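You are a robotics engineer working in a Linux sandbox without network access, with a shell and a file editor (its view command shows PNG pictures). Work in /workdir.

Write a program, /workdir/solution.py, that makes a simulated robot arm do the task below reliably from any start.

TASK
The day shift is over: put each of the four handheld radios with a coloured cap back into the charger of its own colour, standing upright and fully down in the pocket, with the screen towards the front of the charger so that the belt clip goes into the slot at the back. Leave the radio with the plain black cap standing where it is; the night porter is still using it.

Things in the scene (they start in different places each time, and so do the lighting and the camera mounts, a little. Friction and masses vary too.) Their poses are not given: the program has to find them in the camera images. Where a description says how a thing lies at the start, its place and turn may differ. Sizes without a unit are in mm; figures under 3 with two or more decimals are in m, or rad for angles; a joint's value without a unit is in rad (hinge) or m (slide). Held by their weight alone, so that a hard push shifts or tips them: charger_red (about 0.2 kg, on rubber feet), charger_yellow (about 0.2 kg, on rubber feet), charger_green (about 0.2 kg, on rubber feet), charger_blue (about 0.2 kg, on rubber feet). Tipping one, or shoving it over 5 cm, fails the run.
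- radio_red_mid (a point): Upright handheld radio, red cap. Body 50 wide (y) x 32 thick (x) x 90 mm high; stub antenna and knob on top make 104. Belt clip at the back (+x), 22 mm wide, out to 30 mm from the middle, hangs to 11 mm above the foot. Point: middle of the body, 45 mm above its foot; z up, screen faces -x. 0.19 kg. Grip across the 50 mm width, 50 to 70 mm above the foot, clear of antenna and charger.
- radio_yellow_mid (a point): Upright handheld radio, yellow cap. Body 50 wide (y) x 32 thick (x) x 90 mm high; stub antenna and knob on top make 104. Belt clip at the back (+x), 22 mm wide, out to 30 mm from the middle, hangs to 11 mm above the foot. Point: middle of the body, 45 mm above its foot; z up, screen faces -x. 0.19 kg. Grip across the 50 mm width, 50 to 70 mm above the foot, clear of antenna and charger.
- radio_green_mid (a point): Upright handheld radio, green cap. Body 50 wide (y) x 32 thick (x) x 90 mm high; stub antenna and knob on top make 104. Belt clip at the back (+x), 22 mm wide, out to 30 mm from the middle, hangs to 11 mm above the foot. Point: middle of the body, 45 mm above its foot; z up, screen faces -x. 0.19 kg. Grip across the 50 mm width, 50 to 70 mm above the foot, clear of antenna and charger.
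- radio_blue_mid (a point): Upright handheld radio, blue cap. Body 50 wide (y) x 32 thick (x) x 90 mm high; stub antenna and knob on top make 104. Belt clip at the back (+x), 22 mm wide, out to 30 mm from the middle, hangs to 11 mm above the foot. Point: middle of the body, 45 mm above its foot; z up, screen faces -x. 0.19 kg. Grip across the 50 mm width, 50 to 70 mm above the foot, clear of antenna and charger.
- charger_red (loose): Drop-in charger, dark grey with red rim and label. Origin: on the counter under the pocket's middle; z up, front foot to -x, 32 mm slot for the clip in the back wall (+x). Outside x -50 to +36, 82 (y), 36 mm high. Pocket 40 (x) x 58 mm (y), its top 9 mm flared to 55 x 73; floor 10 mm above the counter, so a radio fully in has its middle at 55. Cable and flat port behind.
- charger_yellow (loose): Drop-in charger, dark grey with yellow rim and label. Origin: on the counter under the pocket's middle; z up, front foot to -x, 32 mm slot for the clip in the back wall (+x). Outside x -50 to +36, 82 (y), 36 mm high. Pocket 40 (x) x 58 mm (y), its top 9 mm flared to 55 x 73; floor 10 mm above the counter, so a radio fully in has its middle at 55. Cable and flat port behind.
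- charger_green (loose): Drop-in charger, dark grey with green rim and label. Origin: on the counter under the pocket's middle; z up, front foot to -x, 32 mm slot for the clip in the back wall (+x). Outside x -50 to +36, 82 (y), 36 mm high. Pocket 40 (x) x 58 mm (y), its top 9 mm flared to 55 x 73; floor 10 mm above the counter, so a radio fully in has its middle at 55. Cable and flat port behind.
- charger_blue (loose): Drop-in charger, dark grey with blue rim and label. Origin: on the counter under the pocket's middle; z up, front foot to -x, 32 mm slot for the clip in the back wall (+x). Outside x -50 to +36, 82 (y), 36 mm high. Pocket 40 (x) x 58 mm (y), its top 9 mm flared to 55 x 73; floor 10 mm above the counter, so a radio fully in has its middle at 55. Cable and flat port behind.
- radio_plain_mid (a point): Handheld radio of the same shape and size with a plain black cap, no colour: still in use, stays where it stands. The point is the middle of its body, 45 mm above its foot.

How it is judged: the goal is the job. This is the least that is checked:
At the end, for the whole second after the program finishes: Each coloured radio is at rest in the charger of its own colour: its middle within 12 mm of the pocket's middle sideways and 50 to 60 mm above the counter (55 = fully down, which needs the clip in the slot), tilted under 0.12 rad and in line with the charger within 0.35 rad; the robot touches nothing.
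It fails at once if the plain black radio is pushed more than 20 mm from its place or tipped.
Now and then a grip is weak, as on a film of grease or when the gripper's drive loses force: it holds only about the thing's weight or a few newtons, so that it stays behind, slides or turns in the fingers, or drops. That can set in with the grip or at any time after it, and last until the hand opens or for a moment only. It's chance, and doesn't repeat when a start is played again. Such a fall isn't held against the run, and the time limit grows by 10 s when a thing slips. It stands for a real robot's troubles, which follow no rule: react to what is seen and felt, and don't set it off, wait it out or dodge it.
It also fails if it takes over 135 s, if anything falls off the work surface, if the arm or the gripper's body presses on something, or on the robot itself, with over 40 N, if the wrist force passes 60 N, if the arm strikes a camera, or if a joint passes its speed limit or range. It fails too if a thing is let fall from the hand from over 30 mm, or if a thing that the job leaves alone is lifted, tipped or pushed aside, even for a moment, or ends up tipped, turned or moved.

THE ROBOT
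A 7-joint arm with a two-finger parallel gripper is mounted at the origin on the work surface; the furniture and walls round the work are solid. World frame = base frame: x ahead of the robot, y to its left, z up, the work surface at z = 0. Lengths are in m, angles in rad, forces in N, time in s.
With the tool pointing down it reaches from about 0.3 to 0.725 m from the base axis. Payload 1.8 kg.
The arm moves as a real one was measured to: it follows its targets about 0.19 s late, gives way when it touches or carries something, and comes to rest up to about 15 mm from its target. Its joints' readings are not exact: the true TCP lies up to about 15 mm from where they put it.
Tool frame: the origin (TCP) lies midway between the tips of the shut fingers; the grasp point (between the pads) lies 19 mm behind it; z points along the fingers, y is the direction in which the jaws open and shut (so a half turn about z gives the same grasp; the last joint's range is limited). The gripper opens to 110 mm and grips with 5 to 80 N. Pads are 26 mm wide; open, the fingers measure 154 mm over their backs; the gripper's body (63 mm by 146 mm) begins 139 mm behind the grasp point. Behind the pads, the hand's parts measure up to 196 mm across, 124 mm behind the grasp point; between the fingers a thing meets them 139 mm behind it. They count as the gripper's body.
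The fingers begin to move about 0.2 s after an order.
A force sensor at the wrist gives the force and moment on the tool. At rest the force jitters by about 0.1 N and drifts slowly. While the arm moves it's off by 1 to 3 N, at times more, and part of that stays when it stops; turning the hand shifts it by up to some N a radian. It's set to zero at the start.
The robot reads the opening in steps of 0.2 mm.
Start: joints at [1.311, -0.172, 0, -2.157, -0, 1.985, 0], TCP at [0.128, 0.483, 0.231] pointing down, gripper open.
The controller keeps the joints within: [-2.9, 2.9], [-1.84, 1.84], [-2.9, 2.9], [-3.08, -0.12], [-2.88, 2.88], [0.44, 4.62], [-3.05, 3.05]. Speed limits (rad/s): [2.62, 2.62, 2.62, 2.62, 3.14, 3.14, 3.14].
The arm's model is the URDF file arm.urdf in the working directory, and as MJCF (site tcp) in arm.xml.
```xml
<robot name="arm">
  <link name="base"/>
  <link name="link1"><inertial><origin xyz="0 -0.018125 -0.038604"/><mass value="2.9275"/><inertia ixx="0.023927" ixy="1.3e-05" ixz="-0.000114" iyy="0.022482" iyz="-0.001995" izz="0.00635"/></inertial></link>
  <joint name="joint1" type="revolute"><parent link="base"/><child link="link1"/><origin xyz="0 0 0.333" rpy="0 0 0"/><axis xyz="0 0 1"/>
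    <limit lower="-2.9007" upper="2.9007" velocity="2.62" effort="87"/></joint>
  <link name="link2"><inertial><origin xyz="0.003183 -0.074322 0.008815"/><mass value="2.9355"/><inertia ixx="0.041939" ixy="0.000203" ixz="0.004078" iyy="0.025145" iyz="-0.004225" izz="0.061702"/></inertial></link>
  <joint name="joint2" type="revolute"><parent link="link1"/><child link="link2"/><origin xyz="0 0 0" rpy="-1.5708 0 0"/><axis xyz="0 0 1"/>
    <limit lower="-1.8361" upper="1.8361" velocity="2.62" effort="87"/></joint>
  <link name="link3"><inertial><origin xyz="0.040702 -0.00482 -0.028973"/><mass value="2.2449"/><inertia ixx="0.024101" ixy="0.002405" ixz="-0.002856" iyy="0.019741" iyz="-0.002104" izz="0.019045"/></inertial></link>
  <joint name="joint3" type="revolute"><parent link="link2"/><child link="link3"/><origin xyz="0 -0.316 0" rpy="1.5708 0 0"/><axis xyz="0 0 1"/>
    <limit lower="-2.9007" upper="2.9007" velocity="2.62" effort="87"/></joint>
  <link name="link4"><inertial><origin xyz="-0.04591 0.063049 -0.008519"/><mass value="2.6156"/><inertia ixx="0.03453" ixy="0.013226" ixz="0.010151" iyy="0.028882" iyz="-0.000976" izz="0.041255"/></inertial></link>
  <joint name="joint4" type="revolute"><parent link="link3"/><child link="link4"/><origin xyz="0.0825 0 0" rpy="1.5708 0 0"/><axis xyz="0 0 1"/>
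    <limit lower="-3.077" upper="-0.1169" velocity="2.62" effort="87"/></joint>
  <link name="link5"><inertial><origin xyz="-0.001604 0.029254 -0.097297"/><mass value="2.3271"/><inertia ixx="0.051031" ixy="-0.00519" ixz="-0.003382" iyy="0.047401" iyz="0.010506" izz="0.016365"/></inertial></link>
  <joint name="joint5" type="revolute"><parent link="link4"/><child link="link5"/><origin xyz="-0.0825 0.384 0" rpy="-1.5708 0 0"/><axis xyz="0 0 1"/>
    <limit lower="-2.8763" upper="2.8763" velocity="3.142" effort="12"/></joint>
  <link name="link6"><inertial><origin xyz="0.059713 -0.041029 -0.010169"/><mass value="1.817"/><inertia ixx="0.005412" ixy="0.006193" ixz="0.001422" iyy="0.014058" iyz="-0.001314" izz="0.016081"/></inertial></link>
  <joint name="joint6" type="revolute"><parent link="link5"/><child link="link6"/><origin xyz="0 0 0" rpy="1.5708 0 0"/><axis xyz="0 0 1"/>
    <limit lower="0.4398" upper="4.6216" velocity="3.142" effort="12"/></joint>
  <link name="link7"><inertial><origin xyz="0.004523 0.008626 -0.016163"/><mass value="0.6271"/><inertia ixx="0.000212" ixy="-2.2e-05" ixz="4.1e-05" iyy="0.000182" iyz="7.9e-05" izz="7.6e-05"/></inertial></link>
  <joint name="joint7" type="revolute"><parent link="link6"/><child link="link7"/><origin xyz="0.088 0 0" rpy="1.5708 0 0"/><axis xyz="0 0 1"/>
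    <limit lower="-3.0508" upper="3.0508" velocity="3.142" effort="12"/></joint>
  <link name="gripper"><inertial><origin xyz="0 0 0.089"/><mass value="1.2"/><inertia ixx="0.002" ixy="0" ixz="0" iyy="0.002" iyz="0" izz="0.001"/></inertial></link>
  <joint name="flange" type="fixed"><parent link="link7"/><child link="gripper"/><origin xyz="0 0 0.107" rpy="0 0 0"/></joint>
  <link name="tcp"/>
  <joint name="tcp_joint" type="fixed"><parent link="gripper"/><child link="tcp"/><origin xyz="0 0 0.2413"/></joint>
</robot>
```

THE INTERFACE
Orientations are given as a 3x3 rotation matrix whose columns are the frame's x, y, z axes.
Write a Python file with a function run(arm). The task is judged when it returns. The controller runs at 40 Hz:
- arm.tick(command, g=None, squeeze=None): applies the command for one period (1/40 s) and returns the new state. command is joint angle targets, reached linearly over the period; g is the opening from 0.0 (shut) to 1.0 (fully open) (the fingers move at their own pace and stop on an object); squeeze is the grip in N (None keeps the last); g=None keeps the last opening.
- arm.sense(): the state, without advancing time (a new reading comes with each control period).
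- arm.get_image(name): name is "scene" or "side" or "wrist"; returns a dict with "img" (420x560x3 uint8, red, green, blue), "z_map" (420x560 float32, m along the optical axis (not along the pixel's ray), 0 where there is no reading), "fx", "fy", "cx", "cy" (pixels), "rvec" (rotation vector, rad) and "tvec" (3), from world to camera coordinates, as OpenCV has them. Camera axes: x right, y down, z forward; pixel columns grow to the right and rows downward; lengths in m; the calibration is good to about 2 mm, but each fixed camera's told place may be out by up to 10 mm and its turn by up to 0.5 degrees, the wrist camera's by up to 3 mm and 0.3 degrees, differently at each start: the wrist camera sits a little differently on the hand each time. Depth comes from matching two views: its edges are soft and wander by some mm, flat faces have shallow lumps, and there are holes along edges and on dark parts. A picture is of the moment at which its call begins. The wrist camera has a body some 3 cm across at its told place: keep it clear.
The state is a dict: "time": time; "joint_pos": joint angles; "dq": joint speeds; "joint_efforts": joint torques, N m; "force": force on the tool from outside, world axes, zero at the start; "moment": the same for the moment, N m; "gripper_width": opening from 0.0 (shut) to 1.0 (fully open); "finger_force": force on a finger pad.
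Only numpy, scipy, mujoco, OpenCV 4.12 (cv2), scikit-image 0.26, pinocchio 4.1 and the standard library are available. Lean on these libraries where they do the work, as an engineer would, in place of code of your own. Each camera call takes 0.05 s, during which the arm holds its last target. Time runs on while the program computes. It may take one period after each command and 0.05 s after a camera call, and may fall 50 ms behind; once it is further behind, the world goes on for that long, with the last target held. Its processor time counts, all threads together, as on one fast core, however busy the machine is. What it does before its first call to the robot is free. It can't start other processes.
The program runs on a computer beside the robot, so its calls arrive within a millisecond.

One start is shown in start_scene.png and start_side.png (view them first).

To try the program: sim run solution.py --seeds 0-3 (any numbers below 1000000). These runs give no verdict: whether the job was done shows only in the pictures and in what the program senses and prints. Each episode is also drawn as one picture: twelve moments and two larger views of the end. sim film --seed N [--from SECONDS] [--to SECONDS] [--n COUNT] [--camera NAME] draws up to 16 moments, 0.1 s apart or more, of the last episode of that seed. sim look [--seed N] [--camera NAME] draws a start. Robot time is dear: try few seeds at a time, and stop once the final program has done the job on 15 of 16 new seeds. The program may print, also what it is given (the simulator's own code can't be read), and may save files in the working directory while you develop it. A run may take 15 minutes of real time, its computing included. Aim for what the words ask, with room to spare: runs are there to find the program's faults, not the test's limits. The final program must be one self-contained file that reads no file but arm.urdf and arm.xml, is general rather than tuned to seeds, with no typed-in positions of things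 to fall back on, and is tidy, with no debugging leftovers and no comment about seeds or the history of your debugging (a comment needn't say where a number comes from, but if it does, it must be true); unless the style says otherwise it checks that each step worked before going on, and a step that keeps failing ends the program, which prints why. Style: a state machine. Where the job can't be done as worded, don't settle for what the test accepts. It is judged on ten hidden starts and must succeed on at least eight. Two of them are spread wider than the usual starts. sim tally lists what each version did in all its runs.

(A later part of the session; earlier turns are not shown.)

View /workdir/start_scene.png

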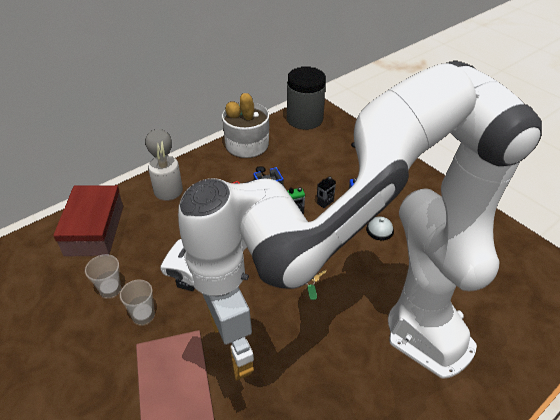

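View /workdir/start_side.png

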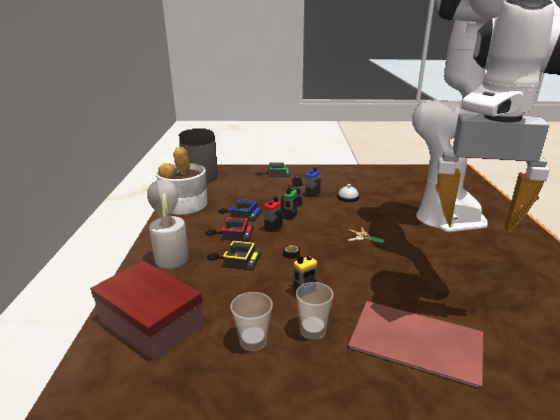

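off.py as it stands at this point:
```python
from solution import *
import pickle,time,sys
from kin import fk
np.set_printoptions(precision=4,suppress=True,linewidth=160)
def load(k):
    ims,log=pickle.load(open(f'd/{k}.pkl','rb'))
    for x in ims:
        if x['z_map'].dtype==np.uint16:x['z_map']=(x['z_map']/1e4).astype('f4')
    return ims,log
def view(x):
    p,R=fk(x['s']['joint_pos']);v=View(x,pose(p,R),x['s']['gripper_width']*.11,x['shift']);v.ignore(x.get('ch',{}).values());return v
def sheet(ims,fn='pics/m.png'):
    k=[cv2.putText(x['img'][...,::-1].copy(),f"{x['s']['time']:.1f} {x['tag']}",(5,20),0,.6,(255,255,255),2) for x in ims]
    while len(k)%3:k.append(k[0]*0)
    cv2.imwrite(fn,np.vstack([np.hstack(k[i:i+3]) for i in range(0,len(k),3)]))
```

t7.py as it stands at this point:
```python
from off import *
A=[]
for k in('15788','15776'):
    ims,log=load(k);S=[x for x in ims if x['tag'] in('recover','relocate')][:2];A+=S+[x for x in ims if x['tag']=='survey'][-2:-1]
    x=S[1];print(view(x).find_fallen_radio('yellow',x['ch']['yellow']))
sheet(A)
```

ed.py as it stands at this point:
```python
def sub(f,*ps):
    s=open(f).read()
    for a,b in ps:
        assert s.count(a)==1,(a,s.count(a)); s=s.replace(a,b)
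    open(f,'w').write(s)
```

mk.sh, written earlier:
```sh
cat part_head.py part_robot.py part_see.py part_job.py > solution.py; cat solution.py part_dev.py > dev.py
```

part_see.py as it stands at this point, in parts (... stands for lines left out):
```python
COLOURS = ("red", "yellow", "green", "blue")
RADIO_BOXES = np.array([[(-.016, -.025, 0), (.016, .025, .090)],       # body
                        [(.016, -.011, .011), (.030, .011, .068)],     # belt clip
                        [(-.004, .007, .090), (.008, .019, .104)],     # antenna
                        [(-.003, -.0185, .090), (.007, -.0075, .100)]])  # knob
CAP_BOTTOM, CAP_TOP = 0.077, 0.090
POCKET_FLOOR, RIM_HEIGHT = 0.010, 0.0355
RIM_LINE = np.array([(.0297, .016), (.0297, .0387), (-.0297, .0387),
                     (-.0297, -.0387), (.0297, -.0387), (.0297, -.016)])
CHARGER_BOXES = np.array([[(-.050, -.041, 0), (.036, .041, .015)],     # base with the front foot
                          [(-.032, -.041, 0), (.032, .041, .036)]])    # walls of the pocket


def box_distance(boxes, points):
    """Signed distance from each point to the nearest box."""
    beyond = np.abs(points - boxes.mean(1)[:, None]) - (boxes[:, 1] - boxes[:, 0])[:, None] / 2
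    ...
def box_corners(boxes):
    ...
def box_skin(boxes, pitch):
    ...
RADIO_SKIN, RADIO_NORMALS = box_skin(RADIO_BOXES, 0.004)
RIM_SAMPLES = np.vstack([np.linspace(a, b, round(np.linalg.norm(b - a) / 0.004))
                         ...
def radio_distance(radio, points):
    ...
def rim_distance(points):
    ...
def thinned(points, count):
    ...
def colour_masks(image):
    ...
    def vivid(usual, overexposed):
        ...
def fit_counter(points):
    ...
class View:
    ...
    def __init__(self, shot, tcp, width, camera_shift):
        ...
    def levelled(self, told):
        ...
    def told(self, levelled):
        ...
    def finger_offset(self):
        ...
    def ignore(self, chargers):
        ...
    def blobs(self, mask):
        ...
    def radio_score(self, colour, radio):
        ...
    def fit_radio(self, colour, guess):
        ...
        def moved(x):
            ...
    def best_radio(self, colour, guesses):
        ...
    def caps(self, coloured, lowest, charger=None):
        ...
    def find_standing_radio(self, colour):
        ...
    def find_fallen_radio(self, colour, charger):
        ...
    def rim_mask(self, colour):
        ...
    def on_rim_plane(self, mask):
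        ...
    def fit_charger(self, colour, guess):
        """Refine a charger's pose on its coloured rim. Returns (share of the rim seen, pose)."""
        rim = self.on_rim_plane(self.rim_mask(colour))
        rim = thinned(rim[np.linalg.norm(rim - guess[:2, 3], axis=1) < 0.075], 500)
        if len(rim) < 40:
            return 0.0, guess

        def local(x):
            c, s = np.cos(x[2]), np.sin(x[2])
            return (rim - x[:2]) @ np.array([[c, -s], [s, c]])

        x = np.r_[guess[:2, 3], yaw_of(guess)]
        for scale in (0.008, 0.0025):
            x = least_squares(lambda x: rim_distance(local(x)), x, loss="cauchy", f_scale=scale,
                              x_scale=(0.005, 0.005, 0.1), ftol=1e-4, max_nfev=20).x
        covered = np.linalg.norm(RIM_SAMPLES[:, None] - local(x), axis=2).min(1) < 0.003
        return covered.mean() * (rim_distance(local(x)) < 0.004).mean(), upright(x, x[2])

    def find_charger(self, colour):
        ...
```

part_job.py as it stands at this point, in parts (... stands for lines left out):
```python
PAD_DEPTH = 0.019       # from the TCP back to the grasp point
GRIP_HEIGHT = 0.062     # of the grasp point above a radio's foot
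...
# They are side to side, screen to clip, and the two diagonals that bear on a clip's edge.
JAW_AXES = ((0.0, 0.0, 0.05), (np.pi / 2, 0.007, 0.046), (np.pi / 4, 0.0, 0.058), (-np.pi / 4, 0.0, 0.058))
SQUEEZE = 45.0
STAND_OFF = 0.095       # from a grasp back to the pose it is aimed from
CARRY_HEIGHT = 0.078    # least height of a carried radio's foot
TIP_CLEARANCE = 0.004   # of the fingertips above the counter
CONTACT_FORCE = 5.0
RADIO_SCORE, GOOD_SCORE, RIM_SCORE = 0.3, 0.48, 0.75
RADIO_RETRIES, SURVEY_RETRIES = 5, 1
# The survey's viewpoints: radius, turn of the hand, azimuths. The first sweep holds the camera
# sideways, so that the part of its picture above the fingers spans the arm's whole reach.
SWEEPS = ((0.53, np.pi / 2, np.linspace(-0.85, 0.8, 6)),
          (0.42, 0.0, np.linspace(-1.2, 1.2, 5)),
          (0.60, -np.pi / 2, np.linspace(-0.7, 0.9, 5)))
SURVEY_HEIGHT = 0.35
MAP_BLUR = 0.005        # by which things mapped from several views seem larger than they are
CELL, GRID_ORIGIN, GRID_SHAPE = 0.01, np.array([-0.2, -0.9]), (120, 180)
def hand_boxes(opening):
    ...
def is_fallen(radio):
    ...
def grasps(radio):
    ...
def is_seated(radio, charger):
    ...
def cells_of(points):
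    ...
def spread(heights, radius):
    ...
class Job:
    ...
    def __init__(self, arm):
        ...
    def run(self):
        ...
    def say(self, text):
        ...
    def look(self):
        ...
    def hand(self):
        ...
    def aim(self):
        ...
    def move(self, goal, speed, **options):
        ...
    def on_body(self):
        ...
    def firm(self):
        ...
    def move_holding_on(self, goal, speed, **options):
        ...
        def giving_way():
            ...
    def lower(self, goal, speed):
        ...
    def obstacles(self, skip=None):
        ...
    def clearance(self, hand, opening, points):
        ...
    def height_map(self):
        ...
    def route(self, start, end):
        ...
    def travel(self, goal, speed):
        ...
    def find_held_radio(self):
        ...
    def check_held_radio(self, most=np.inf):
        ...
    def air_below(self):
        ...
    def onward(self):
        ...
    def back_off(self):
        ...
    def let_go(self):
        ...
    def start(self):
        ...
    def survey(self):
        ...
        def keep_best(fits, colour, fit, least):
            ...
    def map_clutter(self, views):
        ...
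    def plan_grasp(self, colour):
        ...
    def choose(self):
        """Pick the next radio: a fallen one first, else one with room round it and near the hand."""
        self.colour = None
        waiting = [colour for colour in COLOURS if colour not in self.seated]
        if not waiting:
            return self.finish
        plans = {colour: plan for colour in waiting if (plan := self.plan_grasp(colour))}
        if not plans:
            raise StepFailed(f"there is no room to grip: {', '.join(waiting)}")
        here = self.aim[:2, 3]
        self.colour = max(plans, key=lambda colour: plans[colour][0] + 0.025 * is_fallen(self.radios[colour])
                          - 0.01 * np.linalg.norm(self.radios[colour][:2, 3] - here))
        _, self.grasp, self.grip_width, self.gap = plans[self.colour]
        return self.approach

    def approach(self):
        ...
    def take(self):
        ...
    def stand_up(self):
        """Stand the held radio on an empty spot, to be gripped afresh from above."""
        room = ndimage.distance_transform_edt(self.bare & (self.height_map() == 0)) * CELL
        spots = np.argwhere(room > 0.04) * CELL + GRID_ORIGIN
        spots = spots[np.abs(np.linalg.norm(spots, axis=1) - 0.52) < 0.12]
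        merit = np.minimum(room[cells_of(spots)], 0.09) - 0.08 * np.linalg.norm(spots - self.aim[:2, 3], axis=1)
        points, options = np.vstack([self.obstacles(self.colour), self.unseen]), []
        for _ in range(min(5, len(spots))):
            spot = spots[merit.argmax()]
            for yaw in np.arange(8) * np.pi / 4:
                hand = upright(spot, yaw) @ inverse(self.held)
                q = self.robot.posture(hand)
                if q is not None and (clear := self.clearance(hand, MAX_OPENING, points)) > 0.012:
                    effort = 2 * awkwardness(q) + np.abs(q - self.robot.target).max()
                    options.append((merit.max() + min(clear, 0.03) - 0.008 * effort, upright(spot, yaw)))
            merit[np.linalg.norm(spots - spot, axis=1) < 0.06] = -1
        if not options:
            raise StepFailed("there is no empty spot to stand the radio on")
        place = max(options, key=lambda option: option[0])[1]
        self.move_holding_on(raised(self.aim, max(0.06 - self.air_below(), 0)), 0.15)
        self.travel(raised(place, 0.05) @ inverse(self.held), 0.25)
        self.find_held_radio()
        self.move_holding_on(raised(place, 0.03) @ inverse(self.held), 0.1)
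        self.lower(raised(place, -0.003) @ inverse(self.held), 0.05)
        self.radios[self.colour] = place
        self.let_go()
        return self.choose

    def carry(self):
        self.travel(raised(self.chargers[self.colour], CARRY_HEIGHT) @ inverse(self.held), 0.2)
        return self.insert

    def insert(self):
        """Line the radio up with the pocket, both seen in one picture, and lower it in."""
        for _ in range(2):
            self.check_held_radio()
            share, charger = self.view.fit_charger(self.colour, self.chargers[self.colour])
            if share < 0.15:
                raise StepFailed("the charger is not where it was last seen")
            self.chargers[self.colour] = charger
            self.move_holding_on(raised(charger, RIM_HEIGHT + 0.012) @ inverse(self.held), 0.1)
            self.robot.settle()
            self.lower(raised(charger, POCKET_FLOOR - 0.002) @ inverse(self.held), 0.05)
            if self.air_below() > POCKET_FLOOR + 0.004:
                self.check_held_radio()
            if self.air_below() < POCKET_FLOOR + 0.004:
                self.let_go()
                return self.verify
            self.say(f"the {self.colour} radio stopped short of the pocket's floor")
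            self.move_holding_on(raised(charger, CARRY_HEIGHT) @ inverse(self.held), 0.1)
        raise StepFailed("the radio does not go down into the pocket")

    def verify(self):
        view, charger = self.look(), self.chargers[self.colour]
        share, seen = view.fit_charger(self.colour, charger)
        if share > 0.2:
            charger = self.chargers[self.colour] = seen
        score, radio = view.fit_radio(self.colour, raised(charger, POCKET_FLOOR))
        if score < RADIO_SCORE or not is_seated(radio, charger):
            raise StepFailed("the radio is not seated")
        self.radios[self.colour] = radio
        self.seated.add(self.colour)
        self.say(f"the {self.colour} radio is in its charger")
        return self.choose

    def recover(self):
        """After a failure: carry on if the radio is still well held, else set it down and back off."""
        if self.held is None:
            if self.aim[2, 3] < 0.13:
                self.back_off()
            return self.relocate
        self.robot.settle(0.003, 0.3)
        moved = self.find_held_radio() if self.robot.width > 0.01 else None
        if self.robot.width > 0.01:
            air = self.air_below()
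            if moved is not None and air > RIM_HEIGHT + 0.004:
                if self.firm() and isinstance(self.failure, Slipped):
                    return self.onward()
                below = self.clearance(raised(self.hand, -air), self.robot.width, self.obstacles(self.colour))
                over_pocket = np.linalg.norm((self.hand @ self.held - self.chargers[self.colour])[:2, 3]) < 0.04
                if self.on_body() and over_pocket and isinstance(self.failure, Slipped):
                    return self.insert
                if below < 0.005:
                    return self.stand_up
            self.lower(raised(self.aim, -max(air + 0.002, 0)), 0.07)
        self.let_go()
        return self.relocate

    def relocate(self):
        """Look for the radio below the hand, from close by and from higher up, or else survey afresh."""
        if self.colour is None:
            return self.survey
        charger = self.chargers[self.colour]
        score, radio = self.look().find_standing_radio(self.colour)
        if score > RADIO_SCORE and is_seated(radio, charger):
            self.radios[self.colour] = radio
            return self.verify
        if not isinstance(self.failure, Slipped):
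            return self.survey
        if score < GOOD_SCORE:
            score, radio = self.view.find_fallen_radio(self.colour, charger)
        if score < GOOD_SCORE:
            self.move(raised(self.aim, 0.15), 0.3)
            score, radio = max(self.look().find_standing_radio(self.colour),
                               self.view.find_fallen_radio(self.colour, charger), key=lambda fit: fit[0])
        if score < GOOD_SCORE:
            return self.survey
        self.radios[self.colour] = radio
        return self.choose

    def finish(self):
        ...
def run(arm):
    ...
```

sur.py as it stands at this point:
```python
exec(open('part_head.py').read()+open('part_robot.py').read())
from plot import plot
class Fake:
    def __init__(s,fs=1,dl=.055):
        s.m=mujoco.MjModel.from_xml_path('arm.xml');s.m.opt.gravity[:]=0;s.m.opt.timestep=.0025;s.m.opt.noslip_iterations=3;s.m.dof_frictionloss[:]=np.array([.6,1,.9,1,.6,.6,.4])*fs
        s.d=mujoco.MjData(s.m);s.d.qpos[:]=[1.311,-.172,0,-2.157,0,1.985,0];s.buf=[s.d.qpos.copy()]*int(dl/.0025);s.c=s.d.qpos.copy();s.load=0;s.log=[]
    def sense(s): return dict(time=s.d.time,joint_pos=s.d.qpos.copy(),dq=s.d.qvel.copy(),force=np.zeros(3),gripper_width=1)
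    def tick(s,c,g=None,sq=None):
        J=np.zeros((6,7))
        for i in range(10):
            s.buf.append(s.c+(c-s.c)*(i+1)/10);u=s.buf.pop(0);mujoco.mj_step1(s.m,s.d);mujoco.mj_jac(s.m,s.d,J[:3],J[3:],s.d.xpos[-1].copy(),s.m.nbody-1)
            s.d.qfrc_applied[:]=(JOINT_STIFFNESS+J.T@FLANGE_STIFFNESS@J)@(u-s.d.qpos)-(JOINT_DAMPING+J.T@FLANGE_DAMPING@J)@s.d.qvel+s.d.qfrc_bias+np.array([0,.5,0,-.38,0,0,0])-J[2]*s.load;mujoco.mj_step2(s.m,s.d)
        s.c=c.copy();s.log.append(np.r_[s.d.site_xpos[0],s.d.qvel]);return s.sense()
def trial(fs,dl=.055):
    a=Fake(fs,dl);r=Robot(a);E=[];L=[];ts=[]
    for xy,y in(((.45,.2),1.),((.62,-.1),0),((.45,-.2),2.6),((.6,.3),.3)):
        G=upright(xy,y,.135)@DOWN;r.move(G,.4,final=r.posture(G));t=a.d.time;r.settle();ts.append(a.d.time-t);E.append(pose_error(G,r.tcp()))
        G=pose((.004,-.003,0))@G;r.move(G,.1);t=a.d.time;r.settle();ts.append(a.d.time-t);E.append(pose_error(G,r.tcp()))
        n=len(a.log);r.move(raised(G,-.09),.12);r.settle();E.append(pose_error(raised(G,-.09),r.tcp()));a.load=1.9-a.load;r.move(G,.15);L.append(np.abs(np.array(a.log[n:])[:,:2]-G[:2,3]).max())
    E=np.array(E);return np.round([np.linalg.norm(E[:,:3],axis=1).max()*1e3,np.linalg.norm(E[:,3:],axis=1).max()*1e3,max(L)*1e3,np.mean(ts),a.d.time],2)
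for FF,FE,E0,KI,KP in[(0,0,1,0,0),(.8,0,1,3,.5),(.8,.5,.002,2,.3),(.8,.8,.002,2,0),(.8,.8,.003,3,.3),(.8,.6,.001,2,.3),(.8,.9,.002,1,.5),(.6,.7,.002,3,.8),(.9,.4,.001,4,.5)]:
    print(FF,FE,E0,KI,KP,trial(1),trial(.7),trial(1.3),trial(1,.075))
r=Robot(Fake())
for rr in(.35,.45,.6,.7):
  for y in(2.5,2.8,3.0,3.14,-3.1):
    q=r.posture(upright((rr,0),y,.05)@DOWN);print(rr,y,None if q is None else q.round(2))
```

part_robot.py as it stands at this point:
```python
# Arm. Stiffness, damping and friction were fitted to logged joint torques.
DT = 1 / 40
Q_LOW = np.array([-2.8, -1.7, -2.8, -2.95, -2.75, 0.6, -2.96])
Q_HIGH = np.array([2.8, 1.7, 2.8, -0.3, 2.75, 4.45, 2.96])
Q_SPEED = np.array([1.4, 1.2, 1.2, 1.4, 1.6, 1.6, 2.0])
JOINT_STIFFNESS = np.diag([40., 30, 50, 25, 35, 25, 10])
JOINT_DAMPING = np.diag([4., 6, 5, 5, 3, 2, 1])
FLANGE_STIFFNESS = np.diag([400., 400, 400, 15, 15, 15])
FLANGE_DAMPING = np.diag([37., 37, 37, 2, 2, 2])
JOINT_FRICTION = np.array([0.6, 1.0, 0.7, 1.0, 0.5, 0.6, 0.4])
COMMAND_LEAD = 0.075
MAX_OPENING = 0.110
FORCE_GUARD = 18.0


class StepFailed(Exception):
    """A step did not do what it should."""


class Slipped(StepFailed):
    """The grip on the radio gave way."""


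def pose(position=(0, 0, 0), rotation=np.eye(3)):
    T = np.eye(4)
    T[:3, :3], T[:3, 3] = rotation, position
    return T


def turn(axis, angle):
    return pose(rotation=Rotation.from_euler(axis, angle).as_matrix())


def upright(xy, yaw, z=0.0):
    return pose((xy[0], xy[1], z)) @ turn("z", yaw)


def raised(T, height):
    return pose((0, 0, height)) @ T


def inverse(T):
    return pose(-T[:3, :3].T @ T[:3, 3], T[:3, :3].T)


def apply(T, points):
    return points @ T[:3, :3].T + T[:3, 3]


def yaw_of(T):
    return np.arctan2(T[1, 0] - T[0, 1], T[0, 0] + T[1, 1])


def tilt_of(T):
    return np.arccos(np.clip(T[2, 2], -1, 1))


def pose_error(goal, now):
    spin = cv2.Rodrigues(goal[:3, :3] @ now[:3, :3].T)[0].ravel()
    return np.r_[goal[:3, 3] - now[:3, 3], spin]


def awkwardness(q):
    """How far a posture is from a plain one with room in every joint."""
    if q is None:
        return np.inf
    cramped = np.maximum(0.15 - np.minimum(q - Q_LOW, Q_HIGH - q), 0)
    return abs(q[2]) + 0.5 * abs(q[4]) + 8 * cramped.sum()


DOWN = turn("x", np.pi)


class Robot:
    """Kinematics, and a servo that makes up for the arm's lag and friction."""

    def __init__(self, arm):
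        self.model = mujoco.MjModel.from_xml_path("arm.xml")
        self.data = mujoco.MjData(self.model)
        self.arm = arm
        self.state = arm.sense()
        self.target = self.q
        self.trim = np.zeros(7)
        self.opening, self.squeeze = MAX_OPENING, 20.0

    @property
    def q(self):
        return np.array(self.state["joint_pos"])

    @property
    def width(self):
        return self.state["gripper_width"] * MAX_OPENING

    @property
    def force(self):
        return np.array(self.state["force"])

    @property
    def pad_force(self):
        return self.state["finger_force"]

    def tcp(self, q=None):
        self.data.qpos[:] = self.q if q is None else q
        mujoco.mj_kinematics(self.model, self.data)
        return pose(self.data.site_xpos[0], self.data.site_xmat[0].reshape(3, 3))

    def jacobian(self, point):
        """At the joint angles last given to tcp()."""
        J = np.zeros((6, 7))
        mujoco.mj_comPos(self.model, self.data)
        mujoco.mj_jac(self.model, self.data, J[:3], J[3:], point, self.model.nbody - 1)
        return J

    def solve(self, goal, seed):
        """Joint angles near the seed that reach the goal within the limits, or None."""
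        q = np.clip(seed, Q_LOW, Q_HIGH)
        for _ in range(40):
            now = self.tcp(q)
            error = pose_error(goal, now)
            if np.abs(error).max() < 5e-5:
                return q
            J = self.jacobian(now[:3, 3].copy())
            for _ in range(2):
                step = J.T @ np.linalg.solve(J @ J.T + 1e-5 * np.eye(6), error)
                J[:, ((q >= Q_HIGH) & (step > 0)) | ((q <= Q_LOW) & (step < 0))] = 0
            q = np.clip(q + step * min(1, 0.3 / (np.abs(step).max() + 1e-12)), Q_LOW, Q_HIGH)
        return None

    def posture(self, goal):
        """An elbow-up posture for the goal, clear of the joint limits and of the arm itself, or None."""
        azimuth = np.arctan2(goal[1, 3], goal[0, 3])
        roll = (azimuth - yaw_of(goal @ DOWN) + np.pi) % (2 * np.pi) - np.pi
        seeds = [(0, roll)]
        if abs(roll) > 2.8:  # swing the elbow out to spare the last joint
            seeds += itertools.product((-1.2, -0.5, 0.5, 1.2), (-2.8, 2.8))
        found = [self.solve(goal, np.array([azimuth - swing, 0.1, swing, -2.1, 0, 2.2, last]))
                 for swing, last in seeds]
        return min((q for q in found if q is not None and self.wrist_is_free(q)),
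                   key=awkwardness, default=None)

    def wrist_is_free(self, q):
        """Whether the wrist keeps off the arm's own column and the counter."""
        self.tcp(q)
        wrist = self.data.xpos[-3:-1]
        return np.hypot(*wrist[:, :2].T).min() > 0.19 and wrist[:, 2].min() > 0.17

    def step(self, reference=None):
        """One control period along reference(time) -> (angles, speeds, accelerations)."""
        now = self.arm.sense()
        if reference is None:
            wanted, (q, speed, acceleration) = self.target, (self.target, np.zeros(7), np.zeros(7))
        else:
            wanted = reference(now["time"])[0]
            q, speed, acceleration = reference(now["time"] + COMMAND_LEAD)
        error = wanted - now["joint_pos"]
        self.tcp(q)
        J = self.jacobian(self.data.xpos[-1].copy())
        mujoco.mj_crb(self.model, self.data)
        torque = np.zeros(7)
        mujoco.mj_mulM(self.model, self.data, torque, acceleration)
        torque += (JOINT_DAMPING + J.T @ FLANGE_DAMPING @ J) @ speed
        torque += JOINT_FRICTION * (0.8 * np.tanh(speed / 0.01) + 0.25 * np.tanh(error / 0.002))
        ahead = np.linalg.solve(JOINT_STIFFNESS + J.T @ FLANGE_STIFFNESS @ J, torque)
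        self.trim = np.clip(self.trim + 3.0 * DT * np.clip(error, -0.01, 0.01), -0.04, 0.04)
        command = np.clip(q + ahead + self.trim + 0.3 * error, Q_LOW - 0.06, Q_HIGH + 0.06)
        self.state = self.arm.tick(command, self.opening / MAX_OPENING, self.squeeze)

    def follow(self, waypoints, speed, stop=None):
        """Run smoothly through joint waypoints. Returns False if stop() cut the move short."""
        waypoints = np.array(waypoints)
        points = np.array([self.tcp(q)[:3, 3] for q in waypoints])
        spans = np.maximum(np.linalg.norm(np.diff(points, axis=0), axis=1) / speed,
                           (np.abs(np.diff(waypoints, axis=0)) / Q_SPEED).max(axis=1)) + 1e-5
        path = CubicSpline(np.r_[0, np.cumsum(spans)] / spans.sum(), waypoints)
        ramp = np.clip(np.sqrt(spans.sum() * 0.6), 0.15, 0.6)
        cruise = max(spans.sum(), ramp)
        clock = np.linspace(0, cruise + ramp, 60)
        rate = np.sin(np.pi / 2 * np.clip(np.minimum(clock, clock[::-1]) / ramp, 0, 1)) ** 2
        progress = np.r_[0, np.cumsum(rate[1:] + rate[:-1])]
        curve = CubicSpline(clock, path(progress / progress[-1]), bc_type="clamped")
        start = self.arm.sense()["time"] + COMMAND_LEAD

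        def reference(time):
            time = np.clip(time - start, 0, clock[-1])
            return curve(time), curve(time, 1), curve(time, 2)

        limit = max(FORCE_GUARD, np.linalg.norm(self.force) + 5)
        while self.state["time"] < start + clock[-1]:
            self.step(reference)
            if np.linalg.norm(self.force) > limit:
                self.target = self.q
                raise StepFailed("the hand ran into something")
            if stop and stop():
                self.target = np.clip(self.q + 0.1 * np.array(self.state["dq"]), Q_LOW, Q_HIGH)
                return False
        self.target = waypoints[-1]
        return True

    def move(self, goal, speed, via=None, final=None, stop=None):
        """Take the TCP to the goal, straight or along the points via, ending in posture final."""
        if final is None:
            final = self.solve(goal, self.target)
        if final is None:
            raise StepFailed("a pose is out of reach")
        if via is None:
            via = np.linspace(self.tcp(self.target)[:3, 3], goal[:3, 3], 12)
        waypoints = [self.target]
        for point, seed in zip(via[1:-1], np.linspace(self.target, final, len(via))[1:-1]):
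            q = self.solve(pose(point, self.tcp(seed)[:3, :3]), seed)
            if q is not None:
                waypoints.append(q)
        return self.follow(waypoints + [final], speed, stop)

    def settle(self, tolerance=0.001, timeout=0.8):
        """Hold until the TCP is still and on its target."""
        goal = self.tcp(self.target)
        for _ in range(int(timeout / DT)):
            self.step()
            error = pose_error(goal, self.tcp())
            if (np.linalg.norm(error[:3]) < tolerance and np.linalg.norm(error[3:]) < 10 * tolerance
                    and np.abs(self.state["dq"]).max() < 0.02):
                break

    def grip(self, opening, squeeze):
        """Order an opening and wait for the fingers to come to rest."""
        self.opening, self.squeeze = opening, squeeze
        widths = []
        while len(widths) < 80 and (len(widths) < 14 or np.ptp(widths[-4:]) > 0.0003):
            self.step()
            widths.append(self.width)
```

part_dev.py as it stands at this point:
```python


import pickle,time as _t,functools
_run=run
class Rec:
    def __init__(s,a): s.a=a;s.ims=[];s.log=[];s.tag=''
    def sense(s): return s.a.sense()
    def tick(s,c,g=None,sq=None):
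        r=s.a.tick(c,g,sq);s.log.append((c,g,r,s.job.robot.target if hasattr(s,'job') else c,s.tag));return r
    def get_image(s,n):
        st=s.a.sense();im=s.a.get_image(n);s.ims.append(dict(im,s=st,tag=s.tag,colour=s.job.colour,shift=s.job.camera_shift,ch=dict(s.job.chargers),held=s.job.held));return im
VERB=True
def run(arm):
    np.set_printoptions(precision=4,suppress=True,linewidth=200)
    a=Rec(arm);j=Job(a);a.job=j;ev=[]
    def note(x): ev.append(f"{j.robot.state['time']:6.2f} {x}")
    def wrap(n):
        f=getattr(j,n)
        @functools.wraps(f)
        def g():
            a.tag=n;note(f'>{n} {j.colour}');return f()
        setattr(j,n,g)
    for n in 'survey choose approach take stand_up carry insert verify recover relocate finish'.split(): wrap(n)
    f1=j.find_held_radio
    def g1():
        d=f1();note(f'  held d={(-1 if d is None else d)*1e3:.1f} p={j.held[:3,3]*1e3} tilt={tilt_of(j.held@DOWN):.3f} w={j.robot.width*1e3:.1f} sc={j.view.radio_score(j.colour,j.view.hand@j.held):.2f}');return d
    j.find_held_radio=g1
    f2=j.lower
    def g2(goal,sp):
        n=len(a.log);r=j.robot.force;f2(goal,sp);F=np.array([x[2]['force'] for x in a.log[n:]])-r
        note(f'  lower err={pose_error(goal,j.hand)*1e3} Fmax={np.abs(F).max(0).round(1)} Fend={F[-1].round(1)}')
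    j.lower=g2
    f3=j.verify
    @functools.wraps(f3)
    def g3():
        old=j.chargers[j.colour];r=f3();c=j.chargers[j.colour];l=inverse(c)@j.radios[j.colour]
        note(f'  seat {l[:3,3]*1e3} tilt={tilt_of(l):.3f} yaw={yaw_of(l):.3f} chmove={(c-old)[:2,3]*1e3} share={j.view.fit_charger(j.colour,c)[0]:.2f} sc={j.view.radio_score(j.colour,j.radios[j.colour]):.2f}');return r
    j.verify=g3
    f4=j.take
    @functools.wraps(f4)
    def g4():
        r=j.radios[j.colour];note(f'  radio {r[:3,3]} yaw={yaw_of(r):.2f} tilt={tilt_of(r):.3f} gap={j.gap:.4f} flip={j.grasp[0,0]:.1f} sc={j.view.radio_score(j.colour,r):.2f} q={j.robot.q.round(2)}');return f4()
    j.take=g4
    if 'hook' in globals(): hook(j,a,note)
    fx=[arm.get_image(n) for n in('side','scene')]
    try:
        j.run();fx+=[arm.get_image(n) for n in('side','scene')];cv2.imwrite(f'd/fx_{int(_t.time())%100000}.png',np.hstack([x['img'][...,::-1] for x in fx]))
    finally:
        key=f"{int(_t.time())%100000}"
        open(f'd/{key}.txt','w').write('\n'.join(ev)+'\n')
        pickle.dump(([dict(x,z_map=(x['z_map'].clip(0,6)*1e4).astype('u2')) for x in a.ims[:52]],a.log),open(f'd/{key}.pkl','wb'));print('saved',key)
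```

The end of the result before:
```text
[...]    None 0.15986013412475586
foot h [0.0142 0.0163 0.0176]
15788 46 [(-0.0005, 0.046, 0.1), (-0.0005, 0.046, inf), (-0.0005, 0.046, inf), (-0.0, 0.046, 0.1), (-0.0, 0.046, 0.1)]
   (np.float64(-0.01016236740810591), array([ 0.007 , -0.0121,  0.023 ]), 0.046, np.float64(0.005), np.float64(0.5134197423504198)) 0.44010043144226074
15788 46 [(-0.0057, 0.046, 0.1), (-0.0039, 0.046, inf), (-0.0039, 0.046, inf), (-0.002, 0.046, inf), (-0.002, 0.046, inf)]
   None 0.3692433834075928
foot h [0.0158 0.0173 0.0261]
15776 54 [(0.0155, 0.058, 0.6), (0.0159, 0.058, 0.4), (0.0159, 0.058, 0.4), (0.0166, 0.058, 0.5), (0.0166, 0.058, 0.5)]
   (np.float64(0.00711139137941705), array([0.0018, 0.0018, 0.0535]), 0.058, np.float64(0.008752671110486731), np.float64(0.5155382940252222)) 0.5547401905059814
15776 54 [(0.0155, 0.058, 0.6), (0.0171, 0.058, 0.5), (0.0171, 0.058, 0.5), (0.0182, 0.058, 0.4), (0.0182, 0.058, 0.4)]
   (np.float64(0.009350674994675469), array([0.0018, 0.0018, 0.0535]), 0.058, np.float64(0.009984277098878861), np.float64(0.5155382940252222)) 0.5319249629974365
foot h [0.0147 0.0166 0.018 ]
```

```bash
cd /workdir; sed -i 's/(.036, .041, .015)\]/(.036, .041, .017)]/' part_see.py; sed -i 's/+ 0.025 \* is_fallen/+ 0.035 * is_fallen/' part_job.py; sh mk.sh; mv d/*.txt d/fx* old; sim run devdrop.py --seeds 16-17 2>&1 | grep -v '^      [ F]'; for f in d/*.txt; do echo $f; grep -A22 '>recover' $f | head -44; done
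```

```text
seed 16: ran (89.02 s, 1.52 s of it while the program computed)
  peaks (forces smoothed over 0.04 s; joint_speed as a share of its limit): {'wrist_N': 5.15, 'joint_speed': 0.66}
  printed:
      14.3 s  carry (yellow): the grip gave way
      43.6 s  the yellow radio is in its charger
      57.7 s  the green radio is in its charger
      71.6 s  the blue radio is in its charger
      86.4 s  the red radio is in its charger
      87.5 s  all four radios are in their chargers
    saved 15934
seed 17: stopped at 145.01 s: out of time (145.01 s, 3.15 s of it while the program computed)
  peaks (forces smoothed over 0.04 s; joint_speed as a share of its limit): {'wrist_N': 9.48, 'joint_speed': 0.7}
  printed:
      15.2 s  carry (yellow): the grip gave way
      30.0 s  stand_up (yellow): the grip gave way
      51.8 s  the yellow radio is in its charger
      64.5 s  the blue radio stopped short of the pocket's floor
      68.4 s  the blue radio stopped short of the pocket's floor
      69.5 s  insert (blue): the radio does not go down into the pocket
      84.3 s  the blue radio stopped short of the pocket's floor
      87.5 s  the blue radio stopped short of the pocket's floor
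      88.7 s  insert (blue): the radio does not go down into the pocket
     102.0 s  the blue radio stopped short of the pocket's floor
     105.0 s  the blue radio stopped short of the pocket's floor
     106.2 s  insert (blue): the radio does not go down into the pocket
     121.1 s  the blue radio stopped short of the pocket's floor
     124.9 s  the blue radio stopped short of the pocket's floor
     126.0 s  insert (blue): the radio does not go down into the pocket
     140.8 s  the blue radio stopped short of the pocket's floor
     144.6 s  the blue radio stopped short of the pocket's floor
    saved 15977
seed 16 drawn, picture: /workdir/pics/film_26_16.png
seed 17 drawn, picture: /workdir/pics/film_26_17.png
2 run
d/15934.txt
 14.28 >recover yellow
 14.81   held d=-1000.0 p=[ 0.9184 -1.737  42.4513] tilt=0.009 w=0.5 sc=-1.00
 16.72 >relocate yellow
 16.74 >choose yellow
 16.74 >approach yellow
 19.30   radio [ 0.5051 -0.2759  0.0153] yaw=1.77 tilt=1.562 gap=0.0107 flip=0.5 sc=0.65 q=[-0.77  0.88 -0.   -0.98  0.29  1.45 -2.57]
 19.30 >take yellow
 22.43   held d=0.6 p=[48.041   1.9348 21.1726] tilt=1.056 w=47.6 sc=0.74
 22.43 >stand_up yellow
 26.15   held d=1.7 p=[48.4801 -0.9543 21.0956] tilt=1.057 w=47.6 sc=0.75
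 27.95   lower err=[ 1.2396  2.0221 -2.4724  2.8792 -6.7304 -7.0154] Fmax=[3.2 0.6 6.8] Fend=[ 0.8 -0.2  6.8]
 29.60 >choose yellow
 29.60 >approach yellow
 32.00   radio [ 0.3367 -0.3845 -0.0002] yaw=-0.03 tilt=0.021 gap=0.0130 flip=1.0 sc=0.64 q=[-0.84 -0.11 -0.   -2.33 -0.02  2.27 -0.8 ]
 32.00 >take yellow
 35.40   held d=1.8 p=[ 0.1087 -1.6869 41.8724] tilt=0.023 w=48.1 sc=0.59
 35.40 >carry yellow
 38.98 >insert yellow
 39.00   held d=0.2 p=[-0.126  -1.1747 41.9438] tilt=0.019 w=48.1 sc=0.64
 41.95   lower err=[ 0.9897 -0.1574 -2.0947 -0.6049 -1.7572  0.4274] Fmax=[0.6 0.7 6.4] Fend=[-0.6  0.6  6.4]
 43.60 >verify yellow
 43.62   seat [ 0.3583 -0.6449 10.1909] tilt=0.012 yaw=0.042 chmove=[-0.7939 -0.2637] share=0.74 sc=0.64
 43.62 >choose yellow
d/15977.txt
 15.18 >recover yellow
 15.70   held d=-1000.0 p=[-0.5809  0.3836 42.2983] tilt=0.004 w=0.5 sc=-1.00
 17.55 >relocate yellow
 17.57 >choose yellow
 17.57 >approach yellow
 22.57   radio [ 0.5313 -0.1047  0.0291] yaw=0.98 tilt=1.558 gap=0.0050 flip=-0.7 sc=0.72 q=[ 0.21  0.74  0.03 -1.36 -0.53  1.52  2.56]
 22.57 >take yellow
 25.67   held d=3.3 p=[20.4296  3.8833  0.47  ] tilt=0.807 w=47.7 sc=0.70
 25.67 >stand_up yellow
 29.95   held d=0.7 p=[20.8883  2.9875  0.8394] tilt=0.806 w=48.3 sc=0.75
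 30.02 >recover yellow
 30.12   held d=2.1 p=[22.7941  2.4059  1.8813] tilt=0.823 w=47.6 sc=0.75
 30.12 >stand_up yellow
 31.76   held d=0.3 p=[22.7254  1.9513  2.0721] tilt=0.821 w=47.6 sc=0.76
 33.96   lower err=[ 0.2095 -0.4361 -1.713  -0.44   -2.0481 -2.1373] Fmax=[1.1 0.8 3.1] Fend=[0.3 0.1 0.9]
 35.61 >choose yellow
 35.61 >approach yellow
 39.03   radio [ 0.3757 -0.3881 -0.0003] yaw=3.10 tilt=0.006 gap=0.0130 flip=1.0 sc=0.58 q=[-0.8   0.   -0.   -2.19 -0.01  2.21  2.41]
 39.03 >take yellow
 42.26   held d=1.7 p=[-0.3477 -2.2291 42.396 ] tilt=0.014 w=47.9 sc=0.53
 42.26 >carry yellow
 47.03 >insert yellow
 47.06   held d=0.5 p=[-0.9307 -1.4103 42.3831] tilt=0.013 w=47.9 sc=0.61
 50.08   lower err=[-0.7329  0.1159 -1.8172  0.2838  1.4172  0.5838] Fmax=[0.9 0.7 6.3] Fend=[0.3 0.5 6.3]
 51.73 >verify yellow
 51.76   seat [ 1.503  -0.2973  9.9355] tilt=0.008 yaw=-0.016 chmove=[-0.8275 -0.1802] share=0.75 sc=0.61
 51.76 >choose yellow
 51.76 >approach blue
 53.88   radio [ 0.4166  0.1754 -0.0003] yaw=2.07 tilt=0.006 gap=0.0130 flip=1.0 sc=0.59 q=[ 0.41 -0.26  0.   -2.48 -0.01  2.25 -1.66]
 53.88 >take blue
 57.28   held d=1.8 p=[ 0.8722 -0.6392 42.2712] tilt=0.001 w=47.7 sc=0.65
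 57.28 >carry blue
 61.31 >insert blue
--
 69.53 >recover blue
 69.58   held d=1.0 p=[ 1.1479 -0.6179 42.3725] tilt=0.009 w=47.7 sc=0.62
 69.58 >stand_up blue
 71.42   held d=0.2 p=[ 0.8126 -0.171  42.4019] tilt=0.006 w=47.7 sc=0.62
 73.27   lower err=[-0.364  -0.8512 -2.5471 -3.9128  1.0058  1.5503] Fmax=[0.8 0.8 6.3] Fend=[-0.3  0.8  6.3]
 74.92 >choose blue
 74.92 >approach blue
 75.84   radio [ 0.4483 -0.37   -0.0003] yaw=1.56 tilt=0.019 gap=0.0130 flip=1.0 sc=0.59 q=[-0.67  0.12  0.   -2.03 -0.03  2.17 -2.22]
 75.84 >take blue
 79.24   held d=1.2 p=[-0.3515 -0.7561 42.2912] tilt=0.002 w=47.7 sc=0.63
```

```bash
cd /workdir; grep -A8 '61.31' d/15977.txt; cat > t7.py <<'E'
from off import *
ims,log=load('15977');S=[x for x in ims if x['colour']=='blue' and x['tag']=='insert'][:4]
for x in S:
    v=view(x);c=x['ch']['blue'];s,T=v.fit_charger('blue',c);print(x['s']['time'],c[:2,3],yaw_of(c),s,T[:2,3],yaw_of(T))
    x['img']=x['img'].copy();x['img'][v.rim_mask('blue')]=(255,0,255)
    P=apply(inverse(v.camera)@T,np.c_[RIM_SAMPLES,np.full(len(RIM_SAMPLES),RIM_HEIGHT)])
    for u in P[:,:2]/P[:,2:]*v.focal+v.centre:cv2.circle(x['img'],tuple(u.astype(int)),1,(255,255,0),-1)
for x in ims[1:7]:print(view(x).find_charger('blue'))
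sheet(S+[x for x in ims if x['tag'] in('relocate','recover')][:2])
E
python3 t7.py
```

View /workdir/pics/m.png

```text
 61.31 >insert blue
 61.33   held d=0.3 p=[ 0.9752 -0.6829 42.4007] tilt=0.004 w=47.7 sc=0.61
 64.41   lower err=[  1.0691   0.2726 -27.9556   2.7219   1.0208  -0.6554] Fmax=[ 1.5  1.5 10.3] Fend=[-1.5  1.5 10.3]
 64.51   held d=0.6 p=[ 0.8416 -1.7008 42.3838] tilt=0.006 w=47.7 sc=0.64
 65.73   held d=0.5 p=[ 1.1334 -1.086  42.4448] tilt=0.004 w=47.7 sc=0.62
 68.26   lower err=[ -0.0988  -1.0322 -27.4171  -3.5076   1.9083   2.2855] Fmax=[ 4.   0.5 14.5] Fend=[-4.  -0.5 14.5]
 68.36   held d=0.2 p=[ 1.2793 -1.3532 42.3207] tilt=0.006 w=47.7 sc=0.62
 69.53 >recover blue
 69.58   held d=1.0 p=[ 1.1479 -0.6179 42.3725] tilt=0.009 w=47.7 sc=0.62
61.3333 [ 0.5208 -0.2389] -0.17700866828661033 0.2786885245901639 [ 0.4888 -0.2629] 1.5817888956942667
64.5083 [ 0.4888 -0.2629] 1.5818173873570067 0.21125570390400542 [ 0.5042 -0.244 ] 1.5582656560033292
65.7333 [ 0.4888 -0.2629] 1.5818173873570067 0.26905829596412556 [ 0.5044 -0.2437] 1.5714208714016038
68.3583 [ 0.5044 -0.2437] 1.5713918607527047 0.18345533903838884 [ 0.5043 -0.2433] 1.5592979927042363
(0.0, None)
(0.0, None)
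(np.float64(1.0), array([[ 0.9844,  0.1761,  0.    ,  0.5207],
       [-0.1761,  0.9844,  0.    , -0.2389],
       [ 0.    ,  0.    ,  1.    ,  0.    ],
       [ 0.    ,  0.    ,  0.    ,  1.    ]]))
(np.float64(1.0), array([[ 0.9839,  0.1785,  0.    ,  0.5237],
       [-0.1785,  0.9839,  0.    , -0.2412],
       [ 0.    ,  0.    ,  1.    ,  0.    ],
       [ 0.    ,  0.    ,  0.    ,  1.    ]]))
(np.float64(1.0), array([[ 0.9831,  0.1831,  0.    ,  0.5252],
       [-0.1831,  0.9831,  0.    , -0.2451],
       [ 0.    ,  0.    ,  1.    ,  0.    ],
       [ 0.    ,  0.    ,  0.    ,  1.    ]]))
(0.0, None)
```

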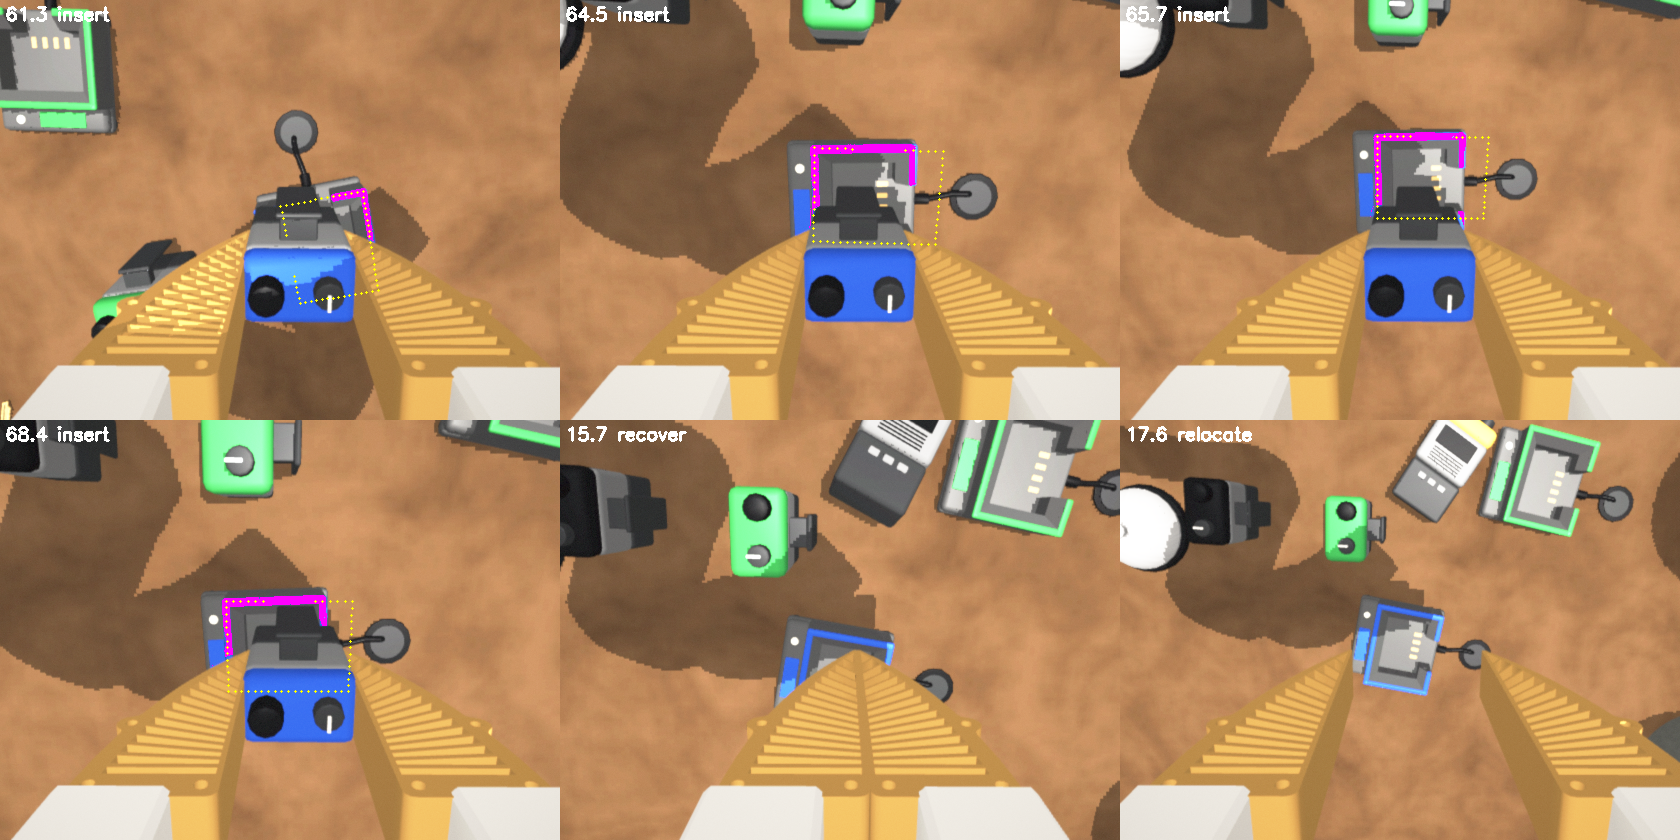

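```bash
cd /workdir; python3 - <<'E'
from ed import sub
s=open('part_job.py').read()
def between(a,b,new):
    global s
    i=s.index(a);j=s.index(b,i);s=s[:i]+new+s[j:]
between("    def insert","    def verify",'''    def insert(self):
        """Line the radio up with the pocket, both seen in one picture, and lower it in."""
        self.check_held_radio()
        share, charger = self.view.fit_charger(self.colour, self.chargers[self.colour])
        surprise = pose_error(charger, self.chargers[self.colour])
        if share < PART_RIM_SCORE or np.linalg.norm(surprise[:2]) > 0.015 or abs(surprise[5]) > 0.1:
            raise OffTarget("the charger is not where it was last seen")
        self.chargers[self.colour] = charger
        self.move_holding_on(raised(charger, RIM_HEIGHT + 0.012) @ inverse(self.held), 0.1)
        self.robot.settle()
        self.lower(raised(charger, POCKET_FLOOR - 0.002) @ inverse(self.held), 0.05)
        if self.air_below() > POCKET_FLOOR + 0.004:
            self.check_held_radio()  # it may have slid down in the fingers, and be home after all
        if self.air_below() > POCKET_FLOOR + 0.004:
            self.move_holding_on(raised(self.aim, CARRY_HEIGHT - self.air_below()), 0.1)
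            raise OffTarget("the radio stopped short of the pocket's floor")
        self.let_go()
        return self.verify

    def sight_charger(self):
        """Hold the radio up and back, so that the camera sees the whole charger."""
        above = raised(self.chargers[self.colour], 0.14) @ inverse(self.held)
        self.travel(above @ pose((-0.07, 0, 0)), 0.2)
        share, charger = self.look().find_charger(self.colour)
        if share < RIM_SCORE:
            raise StepFailed("the charger is not in view")
        self.chargers[self.colour] = charger
        return self.carry

''')
between("    def recover","    def relocate",'''    def recover(self):
        """After a failure: carry on if the radio is still well held, else set it down and back off."""
        if self.held is None:
            if self.aim[2, 3] < 0.13:
                self.back_off()
            return self.relocate
        self.robot.settle(0.003, 0.3)
        if self.robot.width > 0.01:  # there is still something in the fingers
            found = self.find_held_radio() is not None
            air = self.air_below()
            if found and air > RIM_HEIGHT + 0.004:
                slipped = isinstance(self.failure, Slipped)
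                aside = np.linalg.norm((self.hand @ self.held - self.chargers[self.colour])[:2, 3])
                if isinstance(self.failure, OffTarget) and self.firm():
                    return self.sight_charger
                if slipped and self.firm():
                    return self.onward()
                if slipped and self.on_body() and aside < 0.02:
                    return self.insert
                if self.clearance(raised(self.hand, -air), self.robot.width, self.obstacles(self.colour)) < 0.005:
                    return self.stand_up
            self.lower(raised(self.aim, -max(air + 0.002, 0)), 0.07)
        self.let_go()
        return self.relocate

''')
open('part_job.py','w').write(s)
sub('part_job.py',
("RADIO_SCORE, GOOD_SCORE, RIM_SCORE = 0.3, 0.48, 0.75\n","RADIO_SCORE, GOOD_SCORE = 0.3, 0.48     # least score for a radio, and one needing no second look\nRIM_SCORE, PART_RIM_SCORE = 0.75, 0.25  # least share of a rim in full view, and behind a radio\n"),
("if share > 0.2:","if share > PART_RIM_SCORE:"),
('''        self.radios[self.colour] = place
        self.let_go()
        return self.choose''','''        self.radios[self.colour] = place
        self.let_go()
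        return self.relocate'''))
sub('part_robot.py',('''

def pose(position''','''

class OffTarget(StepFailed):
    """The radio and the pocket do not line up."""


def pose(position'''))
sub('part_see.py',
('''        for scale in (0.008, 0.0025):
            x = least_squares(lambda x: rim_distance(local(x)), x, loss="cauchy", f_scale=scale,
                              x_scale=(0.005, 0.005, 0.1), ftol=1e-4, max_nfev=20).x''','''        leeway = np.array([0.025, 0.025, 0.35])
        bounds = x - leeway, x + leeway
        for scale in (0.008, 0.0025):
            x = least_squares(lambda x: rim_distance(local(x)), x, bounds=bounds, loss="cauchy",
                              f_scale=scale, x_scale=leeway, ftol=1e-4, max_nfev=25).x'''))
sub('part_job.py',('''        self.let_go()
        return self.relocate

    def carry''','''        self.let_go()
        return self.choose if isinstance(self.failure, Slipped) else self.survey

    def carry'''))
sub('part_dev.py',("carry insert","carry insert sight_charger"))
E
sh mk.sh; cat > t9.py <<'E'
from off import *
import glob
R=[]
for f in sorted(glob.glob('d/1*.pkl')):
  for x in load(f[2:-4])[0]:
    if x['tag']=='insert' and 'ch' in x:
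        v=view(x);c=x['ch'][x['colour']];s,T=v.fit_charger(x['colour'],c);e=pose_error(T,c)
        rng=np.random.default_rng(0);d=0
        for _ in range(4):
            a=rng.uniform(0,6.3);s2,T2=v.fit_charger(x['colour'],upright(T[:2,3]+.012*np.array([np.cos(a),np.sin(a)]),yaw_of(T)+rng.uniform(-.06,.06)));d=max(d,np.linalg.norm((T2-T)[:2,3]))
        R.append([int(f[2:-4]),x['s']['time'],s,np.linalg.norm(e[:2])*1e3,abs(e[5]),d*1e3])
R=np.array(R);print(len(R),np.percentile(R[R[:,0]!=15977],[0,5,50,95,100],axis=0));print(R[(R[:,2]<.3)|(R[:,3]>11)|(R[:,5]>1)])
E
python3 t9.py
```

```text
99 [[14795.        15.0917     0.5082     0.4848     0.0002     0.    ]
 [14796.        16.155      0.5253     3.4274     0.0004     0.    ]
 [15495.        44.225      0.5806     5.2643     0.0065     0.    ]
 [15788.        92.8962     0.6713     8.2064     0.0163     0.016 ]
 [15934.       124.5        0.7049    10.323      0.0217     0.0542]]
[[15977.        61.3333     0.2623    27.4624     0.189      0.0002]
 [15977.        64.5083     0.2113    24.4287     0.0236     0.0051]
 [15977.        65.7333     0.2691    24.7386     0.0104     0.0007]
 [15977.        68.3583     0.1835     0.4174     0.0121     0.0009]
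 [15977.        81.6667     0.2262     0.676      0.0084     0.0016]
 [15977.        84.2667     0.1951     0.649      0.0049     0.0139]
 [15977.        85.4667     0.2032     0.3234     0.015      0.0009]
 [15977.        87.5417     0.1804     0.8457     0.0101     0.0003]
 [15977.       100.2667     0.2036     0.1648     0.0066     0.0003]
 [15977.       102.0167     0.1815     0.5353     0.0005     0.0071]
 [15977.       103.2167     0.2202     0.0438     0.0022     0.0001]
 [15977.       104.9917     0.1846     0.7703     0.0064     0.001 ]
 [15977.       118.45       0.2037     0.1816     0.0042     0.0012]
 [15977.       121.075      0.1936     0.7698     0.0019     0.0001]
 [15977.       122.275      0.2273     0.0624     0.0015     0.0068]
 [15977.       124.875      0.1844     0.7449     0.0042     0.    ]]
```

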